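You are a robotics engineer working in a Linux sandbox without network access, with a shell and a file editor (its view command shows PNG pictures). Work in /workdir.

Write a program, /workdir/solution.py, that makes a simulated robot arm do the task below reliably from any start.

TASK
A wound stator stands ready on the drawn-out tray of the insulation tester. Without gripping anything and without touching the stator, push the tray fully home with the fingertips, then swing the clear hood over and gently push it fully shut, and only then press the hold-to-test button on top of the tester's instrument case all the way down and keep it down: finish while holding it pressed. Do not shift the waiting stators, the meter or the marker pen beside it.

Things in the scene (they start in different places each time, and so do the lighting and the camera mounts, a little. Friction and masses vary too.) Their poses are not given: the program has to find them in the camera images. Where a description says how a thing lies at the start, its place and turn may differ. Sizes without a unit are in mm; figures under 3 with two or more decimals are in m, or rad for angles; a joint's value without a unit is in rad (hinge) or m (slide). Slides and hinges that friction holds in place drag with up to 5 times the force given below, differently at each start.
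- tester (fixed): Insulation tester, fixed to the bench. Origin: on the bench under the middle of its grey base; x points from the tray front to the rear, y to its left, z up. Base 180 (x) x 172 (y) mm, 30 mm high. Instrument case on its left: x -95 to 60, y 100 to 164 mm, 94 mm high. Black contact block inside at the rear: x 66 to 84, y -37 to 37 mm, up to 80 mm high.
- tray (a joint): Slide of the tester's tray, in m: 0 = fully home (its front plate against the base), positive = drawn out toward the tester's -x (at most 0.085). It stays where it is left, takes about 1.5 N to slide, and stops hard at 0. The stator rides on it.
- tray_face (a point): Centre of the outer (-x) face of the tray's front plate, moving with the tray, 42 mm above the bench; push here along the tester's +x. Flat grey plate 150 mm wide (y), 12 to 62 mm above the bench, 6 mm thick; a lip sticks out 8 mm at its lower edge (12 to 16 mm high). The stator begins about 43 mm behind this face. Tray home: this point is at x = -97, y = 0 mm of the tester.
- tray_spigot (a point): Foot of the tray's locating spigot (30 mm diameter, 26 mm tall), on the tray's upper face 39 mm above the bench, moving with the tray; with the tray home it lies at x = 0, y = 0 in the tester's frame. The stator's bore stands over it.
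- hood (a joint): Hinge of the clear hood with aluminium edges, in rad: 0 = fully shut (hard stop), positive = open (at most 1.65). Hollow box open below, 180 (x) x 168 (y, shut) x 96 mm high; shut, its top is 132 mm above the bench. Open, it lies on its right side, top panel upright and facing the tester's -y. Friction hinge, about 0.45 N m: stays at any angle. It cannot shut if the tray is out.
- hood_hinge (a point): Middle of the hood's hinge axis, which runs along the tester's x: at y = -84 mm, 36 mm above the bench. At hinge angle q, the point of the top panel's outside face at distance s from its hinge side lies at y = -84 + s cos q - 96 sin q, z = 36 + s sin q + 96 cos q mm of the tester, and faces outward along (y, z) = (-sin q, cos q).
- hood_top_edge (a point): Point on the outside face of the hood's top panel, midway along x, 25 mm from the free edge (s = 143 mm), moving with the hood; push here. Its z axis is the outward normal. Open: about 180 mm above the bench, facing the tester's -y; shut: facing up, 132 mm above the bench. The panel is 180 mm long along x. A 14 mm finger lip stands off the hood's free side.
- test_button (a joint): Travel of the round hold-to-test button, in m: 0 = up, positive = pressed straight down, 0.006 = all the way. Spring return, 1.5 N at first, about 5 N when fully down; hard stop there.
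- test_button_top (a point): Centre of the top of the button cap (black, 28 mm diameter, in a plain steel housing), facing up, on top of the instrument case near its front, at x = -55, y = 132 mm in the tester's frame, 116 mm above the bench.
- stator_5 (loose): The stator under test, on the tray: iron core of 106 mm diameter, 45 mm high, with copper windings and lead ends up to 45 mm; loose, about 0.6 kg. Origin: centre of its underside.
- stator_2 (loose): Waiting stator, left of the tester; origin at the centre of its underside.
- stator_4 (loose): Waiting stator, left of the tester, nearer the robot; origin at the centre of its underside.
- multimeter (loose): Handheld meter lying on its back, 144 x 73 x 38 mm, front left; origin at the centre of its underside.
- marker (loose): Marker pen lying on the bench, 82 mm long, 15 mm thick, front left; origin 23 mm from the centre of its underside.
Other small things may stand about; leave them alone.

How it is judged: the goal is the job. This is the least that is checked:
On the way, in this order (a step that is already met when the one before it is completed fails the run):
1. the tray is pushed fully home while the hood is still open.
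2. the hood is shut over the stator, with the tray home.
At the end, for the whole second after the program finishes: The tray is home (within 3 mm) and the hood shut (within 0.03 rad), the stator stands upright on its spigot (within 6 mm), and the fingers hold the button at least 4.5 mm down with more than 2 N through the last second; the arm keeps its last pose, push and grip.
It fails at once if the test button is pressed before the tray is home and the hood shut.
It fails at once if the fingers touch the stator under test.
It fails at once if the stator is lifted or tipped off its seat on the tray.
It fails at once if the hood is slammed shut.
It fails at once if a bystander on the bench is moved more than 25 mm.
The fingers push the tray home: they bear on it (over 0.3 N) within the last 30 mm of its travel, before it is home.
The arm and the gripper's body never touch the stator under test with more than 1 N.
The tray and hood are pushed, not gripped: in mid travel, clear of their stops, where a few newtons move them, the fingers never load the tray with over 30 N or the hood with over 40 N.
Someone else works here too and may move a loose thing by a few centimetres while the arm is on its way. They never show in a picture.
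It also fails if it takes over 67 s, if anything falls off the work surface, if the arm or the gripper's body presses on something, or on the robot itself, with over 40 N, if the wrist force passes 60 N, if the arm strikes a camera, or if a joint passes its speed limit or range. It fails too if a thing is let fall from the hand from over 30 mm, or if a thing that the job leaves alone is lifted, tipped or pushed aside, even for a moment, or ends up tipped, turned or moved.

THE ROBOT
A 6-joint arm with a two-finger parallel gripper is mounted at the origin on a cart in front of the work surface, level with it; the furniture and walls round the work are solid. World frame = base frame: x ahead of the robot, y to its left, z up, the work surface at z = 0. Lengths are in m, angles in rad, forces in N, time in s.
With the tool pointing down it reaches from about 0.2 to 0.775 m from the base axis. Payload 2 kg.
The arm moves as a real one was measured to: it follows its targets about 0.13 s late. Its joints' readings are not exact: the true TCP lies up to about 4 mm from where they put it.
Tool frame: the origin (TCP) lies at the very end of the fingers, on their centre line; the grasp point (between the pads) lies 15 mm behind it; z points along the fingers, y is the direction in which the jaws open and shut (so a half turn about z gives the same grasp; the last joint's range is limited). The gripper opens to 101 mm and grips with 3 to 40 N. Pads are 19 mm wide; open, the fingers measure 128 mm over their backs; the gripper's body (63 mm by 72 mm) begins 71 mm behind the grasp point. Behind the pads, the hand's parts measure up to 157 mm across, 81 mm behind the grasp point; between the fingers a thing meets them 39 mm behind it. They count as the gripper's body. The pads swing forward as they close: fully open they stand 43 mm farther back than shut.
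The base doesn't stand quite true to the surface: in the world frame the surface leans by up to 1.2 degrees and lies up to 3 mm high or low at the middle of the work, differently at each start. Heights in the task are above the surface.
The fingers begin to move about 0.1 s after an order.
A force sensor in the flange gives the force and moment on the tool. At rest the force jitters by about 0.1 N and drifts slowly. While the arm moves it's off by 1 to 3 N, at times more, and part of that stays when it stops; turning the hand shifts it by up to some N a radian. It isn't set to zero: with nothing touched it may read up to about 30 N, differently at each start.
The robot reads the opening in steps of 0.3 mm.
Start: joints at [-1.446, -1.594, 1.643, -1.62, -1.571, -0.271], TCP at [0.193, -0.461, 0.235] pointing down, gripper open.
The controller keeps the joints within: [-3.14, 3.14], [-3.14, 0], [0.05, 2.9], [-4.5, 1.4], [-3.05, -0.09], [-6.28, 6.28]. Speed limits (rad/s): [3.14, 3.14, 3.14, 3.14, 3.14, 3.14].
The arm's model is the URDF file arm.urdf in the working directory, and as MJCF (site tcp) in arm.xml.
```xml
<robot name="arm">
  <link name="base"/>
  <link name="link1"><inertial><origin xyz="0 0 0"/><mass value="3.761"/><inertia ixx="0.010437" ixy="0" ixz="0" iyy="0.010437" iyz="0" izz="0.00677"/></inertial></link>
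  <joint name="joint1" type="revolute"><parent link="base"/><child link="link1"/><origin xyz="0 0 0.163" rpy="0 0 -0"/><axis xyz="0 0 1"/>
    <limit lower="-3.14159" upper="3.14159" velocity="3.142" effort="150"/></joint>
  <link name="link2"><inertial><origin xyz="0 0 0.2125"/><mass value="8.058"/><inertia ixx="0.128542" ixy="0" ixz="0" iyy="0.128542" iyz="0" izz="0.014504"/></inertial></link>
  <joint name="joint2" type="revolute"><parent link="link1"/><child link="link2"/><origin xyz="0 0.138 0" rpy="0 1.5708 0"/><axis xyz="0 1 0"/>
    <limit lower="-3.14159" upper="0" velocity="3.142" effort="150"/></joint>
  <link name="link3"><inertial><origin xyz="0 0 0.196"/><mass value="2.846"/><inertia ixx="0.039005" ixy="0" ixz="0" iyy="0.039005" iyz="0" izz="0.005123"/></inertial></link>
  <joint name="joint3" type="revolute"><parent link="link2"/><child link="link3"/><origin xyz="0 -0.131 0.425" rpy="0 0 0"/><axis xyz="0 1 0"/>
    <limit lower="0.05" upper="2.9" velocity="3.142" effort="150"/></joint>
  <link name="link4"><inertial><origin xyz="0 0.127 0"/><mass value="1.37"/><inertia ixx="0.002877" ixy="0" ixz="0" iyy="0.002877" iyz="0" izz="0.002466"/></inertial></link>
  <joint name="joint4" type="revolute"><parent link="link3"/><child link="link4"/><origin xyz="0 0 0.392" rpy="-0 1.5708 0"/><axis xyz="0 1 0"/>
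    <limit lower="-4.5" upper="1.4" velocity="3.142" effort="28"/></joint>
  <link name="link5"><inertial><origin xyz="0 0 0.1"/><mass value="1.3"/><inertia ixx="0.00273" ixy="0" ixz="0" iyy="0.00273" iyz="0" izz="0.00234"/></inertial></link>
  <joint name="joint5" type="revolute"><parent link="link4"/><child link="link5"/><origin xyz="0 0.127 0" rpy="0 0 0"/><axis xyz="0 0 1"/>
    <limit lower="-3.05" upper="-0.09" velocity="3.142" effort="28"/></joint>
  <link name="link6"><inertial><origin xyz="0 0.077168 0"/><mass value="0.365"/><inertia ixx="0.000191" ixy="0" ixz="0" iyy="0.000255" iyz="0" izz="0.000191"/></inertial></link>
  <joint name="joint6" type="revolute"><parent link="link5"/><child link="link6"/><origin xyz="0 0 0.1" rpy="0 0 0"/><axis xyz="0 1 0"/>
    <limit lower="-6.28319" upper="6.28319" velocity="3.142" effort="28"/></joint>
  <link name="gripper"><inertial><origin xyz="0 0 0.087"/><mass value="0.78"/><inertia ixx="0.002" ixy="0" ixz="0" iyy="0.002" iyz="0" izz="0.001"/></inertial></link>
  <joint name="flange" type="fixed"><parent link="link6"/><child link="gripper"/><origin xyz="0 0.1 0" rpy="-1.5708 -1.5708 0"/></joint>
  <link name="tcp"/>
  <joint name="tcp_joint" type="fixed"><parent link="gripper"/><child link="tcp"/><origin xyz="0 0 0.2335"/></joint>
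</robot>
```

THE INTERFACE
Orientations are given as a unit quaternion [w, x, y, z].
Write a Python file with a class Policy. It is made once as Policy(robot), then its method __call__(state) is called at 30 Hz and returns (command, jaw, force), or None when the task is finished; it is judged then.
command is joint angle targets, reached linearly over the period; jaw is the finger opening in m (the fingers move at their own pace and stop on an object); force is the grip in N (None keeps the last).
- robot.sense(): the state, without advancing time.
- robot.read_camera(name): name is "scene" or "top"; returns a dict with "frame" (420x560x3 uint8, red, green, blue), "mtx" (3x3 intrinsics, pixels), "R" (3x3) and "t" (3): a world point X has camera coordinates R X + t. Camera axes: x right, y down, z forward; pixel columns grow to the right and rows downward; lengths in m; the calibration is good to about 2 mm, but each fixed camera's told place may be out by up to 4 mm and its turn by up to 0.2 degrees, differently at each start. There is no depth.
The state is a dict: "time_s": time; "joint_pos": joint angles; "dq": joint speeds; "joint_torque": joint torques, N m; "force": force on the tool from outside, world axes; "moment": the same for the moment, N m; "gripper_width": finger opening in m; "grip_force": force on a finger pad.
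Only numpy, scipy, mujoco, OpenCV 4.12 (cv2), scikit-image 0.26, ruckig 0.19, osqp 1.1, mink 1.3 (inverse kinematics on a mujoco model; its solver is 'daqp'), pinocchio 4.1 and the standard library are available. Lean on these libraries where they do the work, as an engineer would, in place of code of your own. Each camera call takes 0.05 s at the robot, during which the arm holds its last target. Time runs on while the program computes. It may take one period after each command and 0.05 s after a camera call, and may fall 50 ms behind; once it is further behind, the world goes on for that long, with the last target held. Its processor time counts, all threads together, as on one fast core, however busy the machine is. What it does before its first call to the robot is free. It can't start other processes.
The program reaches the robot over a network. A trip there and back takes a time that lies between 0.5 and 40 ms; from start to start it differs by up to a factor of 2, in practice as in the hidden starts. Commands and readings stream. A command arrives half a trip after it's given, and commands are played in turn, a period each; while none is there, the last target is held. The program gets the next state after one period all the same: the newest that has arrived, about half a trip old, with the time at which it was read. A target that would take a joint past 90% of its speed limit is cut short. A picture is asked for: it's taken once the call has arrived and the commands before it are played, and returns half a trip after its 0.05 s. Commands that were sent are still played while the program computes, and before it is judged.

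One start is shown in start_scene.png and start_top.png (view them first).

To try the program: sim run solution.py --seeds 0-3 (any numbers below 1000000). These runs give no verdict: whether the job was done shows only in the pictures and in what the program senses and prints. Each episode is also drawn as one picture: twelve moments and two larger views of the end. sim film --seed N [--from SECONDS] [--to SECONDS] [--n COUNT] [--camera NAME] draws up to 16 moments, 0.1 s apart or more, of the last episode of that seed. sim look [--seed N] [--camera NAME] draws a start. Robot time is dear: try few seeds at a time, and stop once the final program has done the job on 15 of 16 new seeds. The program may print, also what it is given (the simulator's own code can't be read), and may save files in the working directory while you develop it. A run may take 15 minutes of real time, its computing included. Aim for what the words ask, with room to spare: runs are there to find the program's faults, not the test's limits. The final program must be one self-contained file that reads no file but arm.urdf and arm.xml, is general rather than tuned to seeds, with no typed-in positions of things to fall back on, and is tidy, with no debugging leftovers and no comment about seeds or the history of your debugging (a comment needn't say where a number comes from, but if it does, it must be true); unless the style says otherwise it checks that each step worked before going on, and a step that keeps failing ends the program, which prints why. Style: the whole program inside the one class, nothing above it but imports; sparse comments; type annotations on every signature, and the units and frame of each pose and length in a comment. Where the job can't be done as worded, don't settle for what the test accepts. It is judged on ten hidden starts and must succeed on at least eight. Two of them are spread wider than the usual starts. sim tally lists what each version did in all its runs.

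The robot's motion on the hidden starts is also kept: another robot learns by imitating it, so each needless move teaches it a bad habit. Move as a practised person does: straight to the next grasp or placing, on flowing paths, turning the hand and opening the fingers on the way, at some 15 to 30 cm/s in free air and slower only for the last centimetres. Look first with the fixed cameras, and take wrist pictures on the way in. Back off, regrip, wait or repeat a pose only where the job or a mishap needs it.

View /workdir/start_scene.png

View /workdir/start_top.png

```bash
cd /workdir; ls -la; cat arm.xml; sim --help; nproc
```

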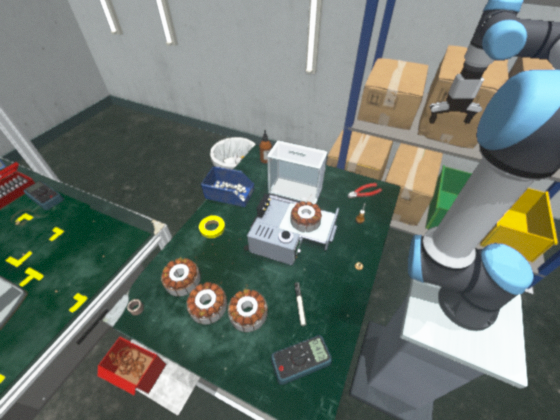

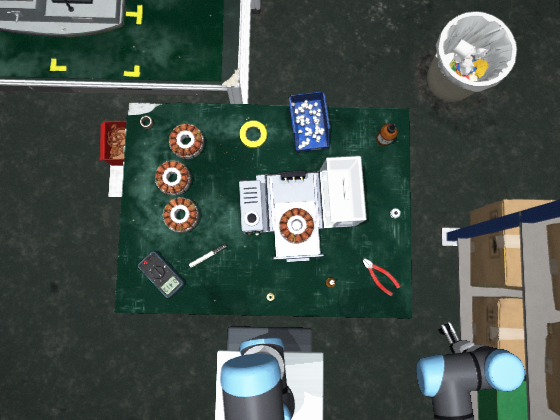

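```text
total 760
drwxr-xr-x  3 agent agent   4096 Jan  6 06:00 .
drwxr-xr-x 23 root  root    4096 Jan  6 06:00 ..
-rw-r--r--  1 agent agent   2854 Jan  1  1970 arm.urdf
-rw-r--r--  1 agent agent   1909 Jan  1  1970 arm.xml
drwxr-xr-x  2 agent agent   4096 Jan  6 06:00 pics
-rw-r--r--  1 agent agent 383568 Jan  1  1970 start_scene.png
-rw-r--r--  1 agent agent 368960 Jan  1  1970 start_top.png
<mujoco model="arm">
  <compiler angle="radian" eulerseq="XYZ"/>
  <worldbody>
    <body name="link1" pos="0 0 0.163" euler="0 0 -0">
      <joint name="joint1" axis="0 0 1" range="-3.14159 3.14159" armature="2.91"/>
      <inertial pos="0 0 0" mass="3.761" fullinertia="0.010437 0.010437 0.00677 0 0 0"/>
      <body name="link2" pos="0 0.138 0" euler="0 1.5708 0">
        <joint name="joint2" axis="0 1 0" range="-3.14159 0" armature="2.91"/>
        <inertial pos="0 0 0.2125" mass="8.058" fullinertia="0.128542 0.128542 0.014504 0 0 0"/>
        <body name="link3" pos="0 -0.131 0.425" euler="0 0 0">
          <joint name="joint3" axis="0 1 0" range="0.05 2.9" armature="2.58"/>
          <inertial pos="0 0 0.196" mass="2.846" fullinertia="0.039005 0.039005 0.005123 0 0 0"/>
          <body name="link4" pos="0 0 0.392" euler="-0 1.5708 0">
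            <joint name="joint4" axis="0 1 0" range="-4.5 1.4" armature="0.302"/>
            <inertial pos="0 0.127 0" mass="1.37" fullinertia="0.002877 0.002877 0.002466 0 0 0"/>
            <body name="link5" pos="0 0.127 0" euler="0 0 0">
              <joint name="joint5" axis="0 0 1" range="-3.05 -0.09" armature="0.297"/>
              <inertial pos="0 0 0.1" mass="1.3" fullinertia="0.00273 0.00273 0.00234 0 0 0"/>
              <body name="link6" pos="0 0 0.1" euler="0 0 0">
                <joint name="joint6" axis="0 1 0" range="-6.28319 6.28319" armature="0.292"/>
                <inertial pos="0 0.077168 0" mass="0.365" fullinertia="0.000191 0.000255 0.000191 0 0 0"/>
                <body name="gripper" pos="0 0.1 0" euler="-1.5708 -1.5708 0">
                  <inertial pos="0 0 0.087" mass="0.78" diaginertia="0.002 0.002 0.001"/>
                  <site name="tcp" pos="0 0 0.2335"/>
                </body>
              </body>
            </body>
          </body>
        </body>
      </body>
    </body>
  </worldbody>
</mujoco>usage: sim [-h] {run,look,film,tally} ...

positional arguments:
  {run,look,film,tally}

options:
  -h, --help            show this help message and exit
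4
```

```bash
cd /workdir; sim run --help; sim look --help; sim film --help; sim tally; ls pics; python -c "import matplotlib; print(matplotlib.__version__)"; python -c "import PIL; print(PIL.__version__)"; python --version; python -c "import mujoco; print(mujoco.__version__)"
```

```bash
cd /workdir; python -c "
import cv2
a=cv2.imread('start_scene.png')[120:290,210:380];b=cv2.imread('start_top.png')[125:295,220:390]
import numpy as np
cv2.imwrite('/tmp/z.png',np.hstack([cv2.resize(x,None,fx=5,fy=5,interpolation=cv2.INTER_CUBIC) for x in (a,b)]))"
```

View /tmp/z.png

```text
usage: sim run [-h] [--seeds SEEDS] [--film] program

positional arguments:
  program

options:
  -h, --help     show this help message and exit
  --seeds SEEDS
  --film
usage: sim look [-h] [--seed SEED] [--camera CAMERA]

options:
  -h, --help       show this help message and exit
  --seed SEED
  --camera CAMERA
usage: sim film [-h] [--seed SEED] [--from START] [--to STOP] [--n N]
                [--camera CAMERA]

options:
  -h, --help       show this help message and exit
  --seed SEED
  --from START
  --to STOP
  --n N
  --camera CAMERA
no runs yet
12.3.0
Python 3.13.15
3.10.0
Traceback (most recent call last):
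  File "<string>", line 1, in <module>
    import matplotlib; print(matplotlib.__version__)
    ^^^^^^^^^^^^^^^^^
ModuleNotFoundError: No module named 'matplotlib'
```

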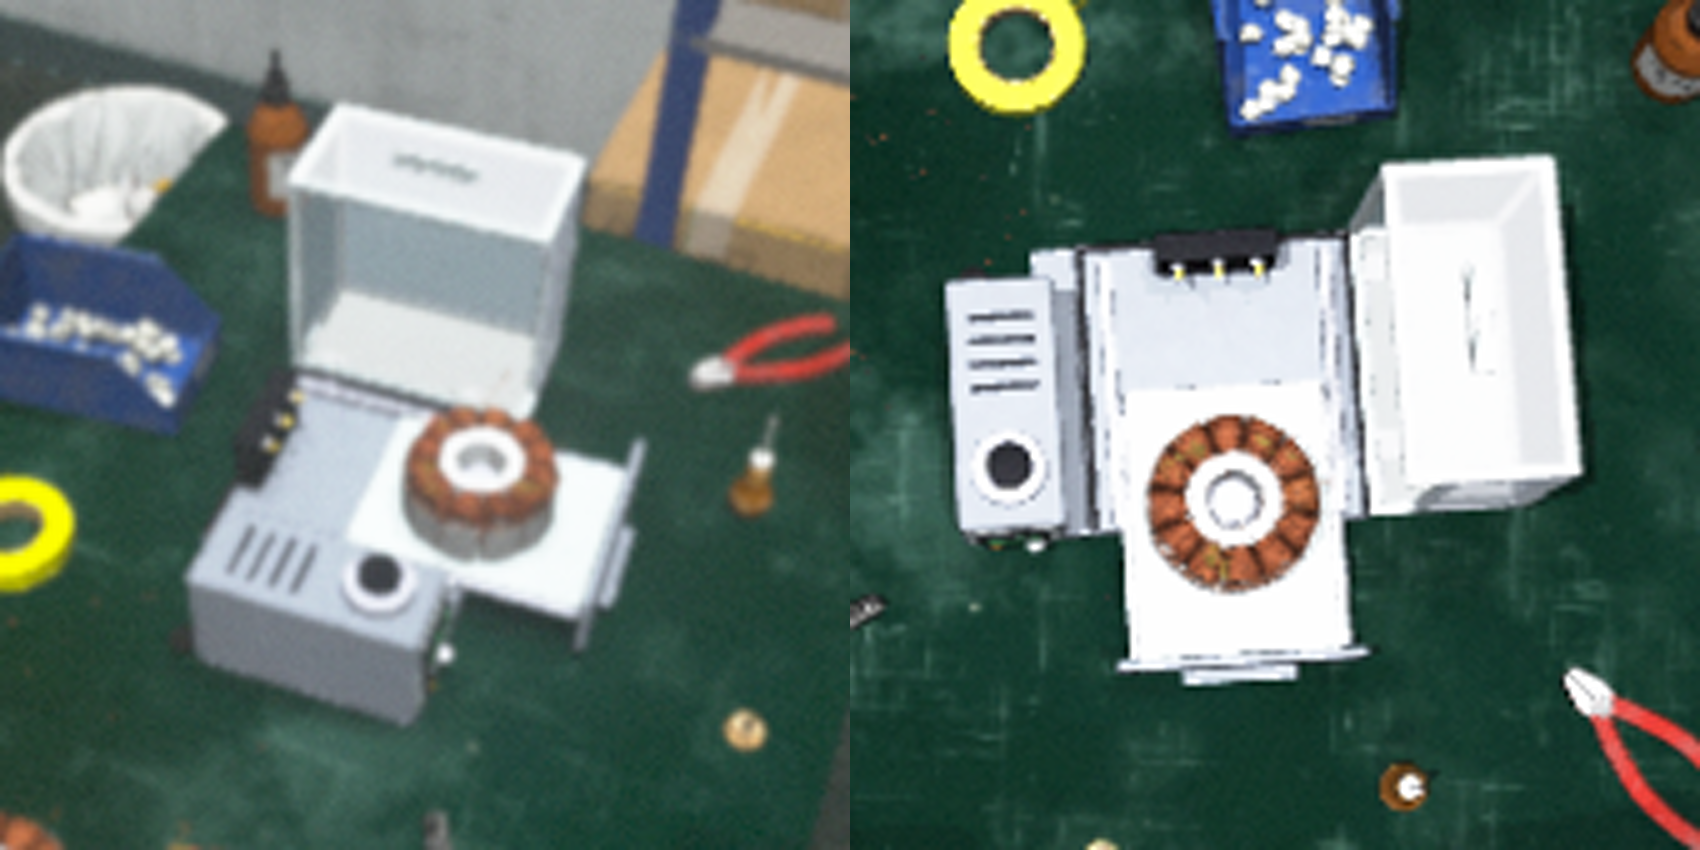

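```bash
cd /workdir; mkdir -p dev data; cat > dev/cap.py <<'E'
import pickle, time, os, numpy as np
class Policy:
    def __init__(self, robot):
        self.r=robot
        d={n:robot.read_camera(n) for n in ("top","scene")}
        d['state']=robot.sense()
        k=len(os.listdir('/workdir/data'))
        pickle.dump(d,open('/workdir/data/c%d_%d.pkl'%(k,os.getpid()),'wb'))
        print(k,d['state'])
        for n in ("top","scene"):
            c=d[n]; print(n,c['mtx'].ravel(),-c['R'].T@c['t'],c['R'].ravel())
    def __call__(self,s): return None
E
time sim run dev/cap.py --seeds 0-1; ls data pics; sim look --seed 2; ls pics
```

```text
seed 0: ran (1.47 s)
  peaks (forces smoothed over 0.04 s; joint_speed as a share of its limit): {'wrist_N': 0.03, 'joint_speed': 0.0}
  printed:
    0 {'time_s': 0.15, 'joint_pos': array([-1.4463  , -1.5939  ,  1.6434  , -1.6203  , -1.5708  , -0.271296]), 'dq': array([-0.00016103,  0.00103881, -0.00070097,  0.00128794,  0.00050208,
            0.00015214]), 'joint_torque': array([-1.64178346e-01, -2.07859108e+01, -2.25555726e+01, -2.45523464e+00,
           -8.45869486e-03, -1.26677817e-02]), 'force': array([  5.10866401,   9.85638444, -16.40214278]), 'moment': array([ 0.30341579, -0.02641   ,  0.08801488]), 'grip_force': 0.0, 'gripper_width': 0.10074999999999999}
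    top [555.97577926   0.         278.69423508   0.         555.97577926
     202.38800886   0.           0.           1.        ] [ 0.35914857 -0.00494804  1.71027914] [ 0.00405536 -0.99995004 -0.00913656 -0.9905083  -0.00276141 -0.13742517
      0.13739307  0.00960715 -0.99047001]
    scene [299.87166133   0.         282.62542697   0.         299.87166133
     210.27865969   0.           0.           1.        ] [0.31076101 0.53019876 0.83503182] [-0.92750983 -0.37327707 -0.01974215 -0.27233311  0.7109767  -0.64834158
      0.25604725 -0.59596675 -0.76109358]
seed 1: ran (1.46 s)
  peaks (forces smoothed over 0.04 s; joint_speed as a share of its limit): {'wrist_N': 0.02, 'joint_speed': 0.0}
  printed:
    1 {'time_s': 0.1417, 'joint_pos': array([-1.4463  , -1.5939  ,  1.6434  , -1.6203  , -1.5708  , -0.271296]), 'dq': array([ 0.00040056,  0.00149322, -0.00078637, -0.00083826,  0.00039441,
           -0.00061167]), 'joint_torque': array([ 3.25758910e-01, -2.12176903e+01, -2.25319636e+01, -2.41119072e+00,
            1.46336732e-02, -9.65855924e-03]), 'force': array([ 1.45895601, -9.45683143, -4.24879065]), 'moment': array([0.0218441 , 0.00118659, 0.01639215]), 'grip_force': 0.0, 'gripper_width': 0.10074999999999999}
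    top [555.97577926   0.         278.69423508   0.         555.97577926
     202.38800886   0.           0.           1.        ] [0.38906092 0.00451301 1.70759563] [-0.01918593 -0.9998014   0.00539043 -0.99471592  0.01854392 -0.10097708
      0.10085707 -0.00729929 -0.99487415]
    scene [299.87166133   0.         282.62542697   0.         299.87166133
     210.27865969   0.           0.           1.        ] [0.339565   0.55817277 0.83399462] [-0.9017263  -0.43212551  0.01253896 -0.3367245   0.68386943 -0.64725514
      0.27112045 -0.58786915 -0.7621703 ]
2 run
data:
c0_1024.pkl
c1_1026.pkl

pics:
picture: /workdir/pics/look_1.png
look_1.png

real	0m39.484s
user	0m0.058s
sys	0m0.016s
```

```bash
cd /workdir; time sim run dev/cap.py --seeds 2-15 | grep -E "^seed|run$"; ls data pics; python -c "
import cv2,pickle,glob,numpy as np
fs=sorted(glob.glob('data/c*.pkl'),key=lambda f:int(f.split('/c')[1].split('_')[0]))
D=[pickle.load(open(f,'rb')) for f in fs]
for n,(y0,y1,x0,x1) in (('top',(80,330,110,430)),('scene',(90,400,110,430))):
  im=[cv2.resize(d[n]['frame'][y0:y1,x0:x1,::-1],None,fx=1.5,fy=1.5) for d in D]
  cv2.imwrite('/tmp/%s.png'%n,np.vstack([np.hstack(im[i:i+4]) for i in range(0,16,4)]))"
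```

View /tmp/top.png

View /tmp/scene.png

```text
seed 2: ran (1.47 s)
seed 3: ran (1.47 s)
seed 4: ran (1.57 s, 0.08 s of it while the program computed)
seed 5: ran (1.53 s, 0.07 s of it while the program computed)
seed 6: ran (1.47 s)
seed 7: ran (1.47 s)
seed 8: ran (1.45 s)
seed 9: ran (1.48 s)
seed 10: ran (1.48 s)
seed 11: ran (1.46 s)
seed 12: ran (1.47 s)
seed 13: ran (1.48 s)
seed 14: ran (1.45 s)
seed 15: ran (1.48 s)
14 run
data:
c0_1024.pkl
c10_1129.pkl
c11_1142.pkl
c12_1150.pkl
c13_1153.pkl
c14_1161.pkl
c15_1169.pkl
c1_1026.pkl
c2_1075.pkl
c3_1074.pkl
c4_1078.pkl
c5_1077.pkl
c6_1107.pkl
c7_1110.pkl
c8_1116.pkl
c9_1113.pkl

pics:
look_1.png

real	1m59.774s
user	0m0.051s
sys	0m0.018s
```

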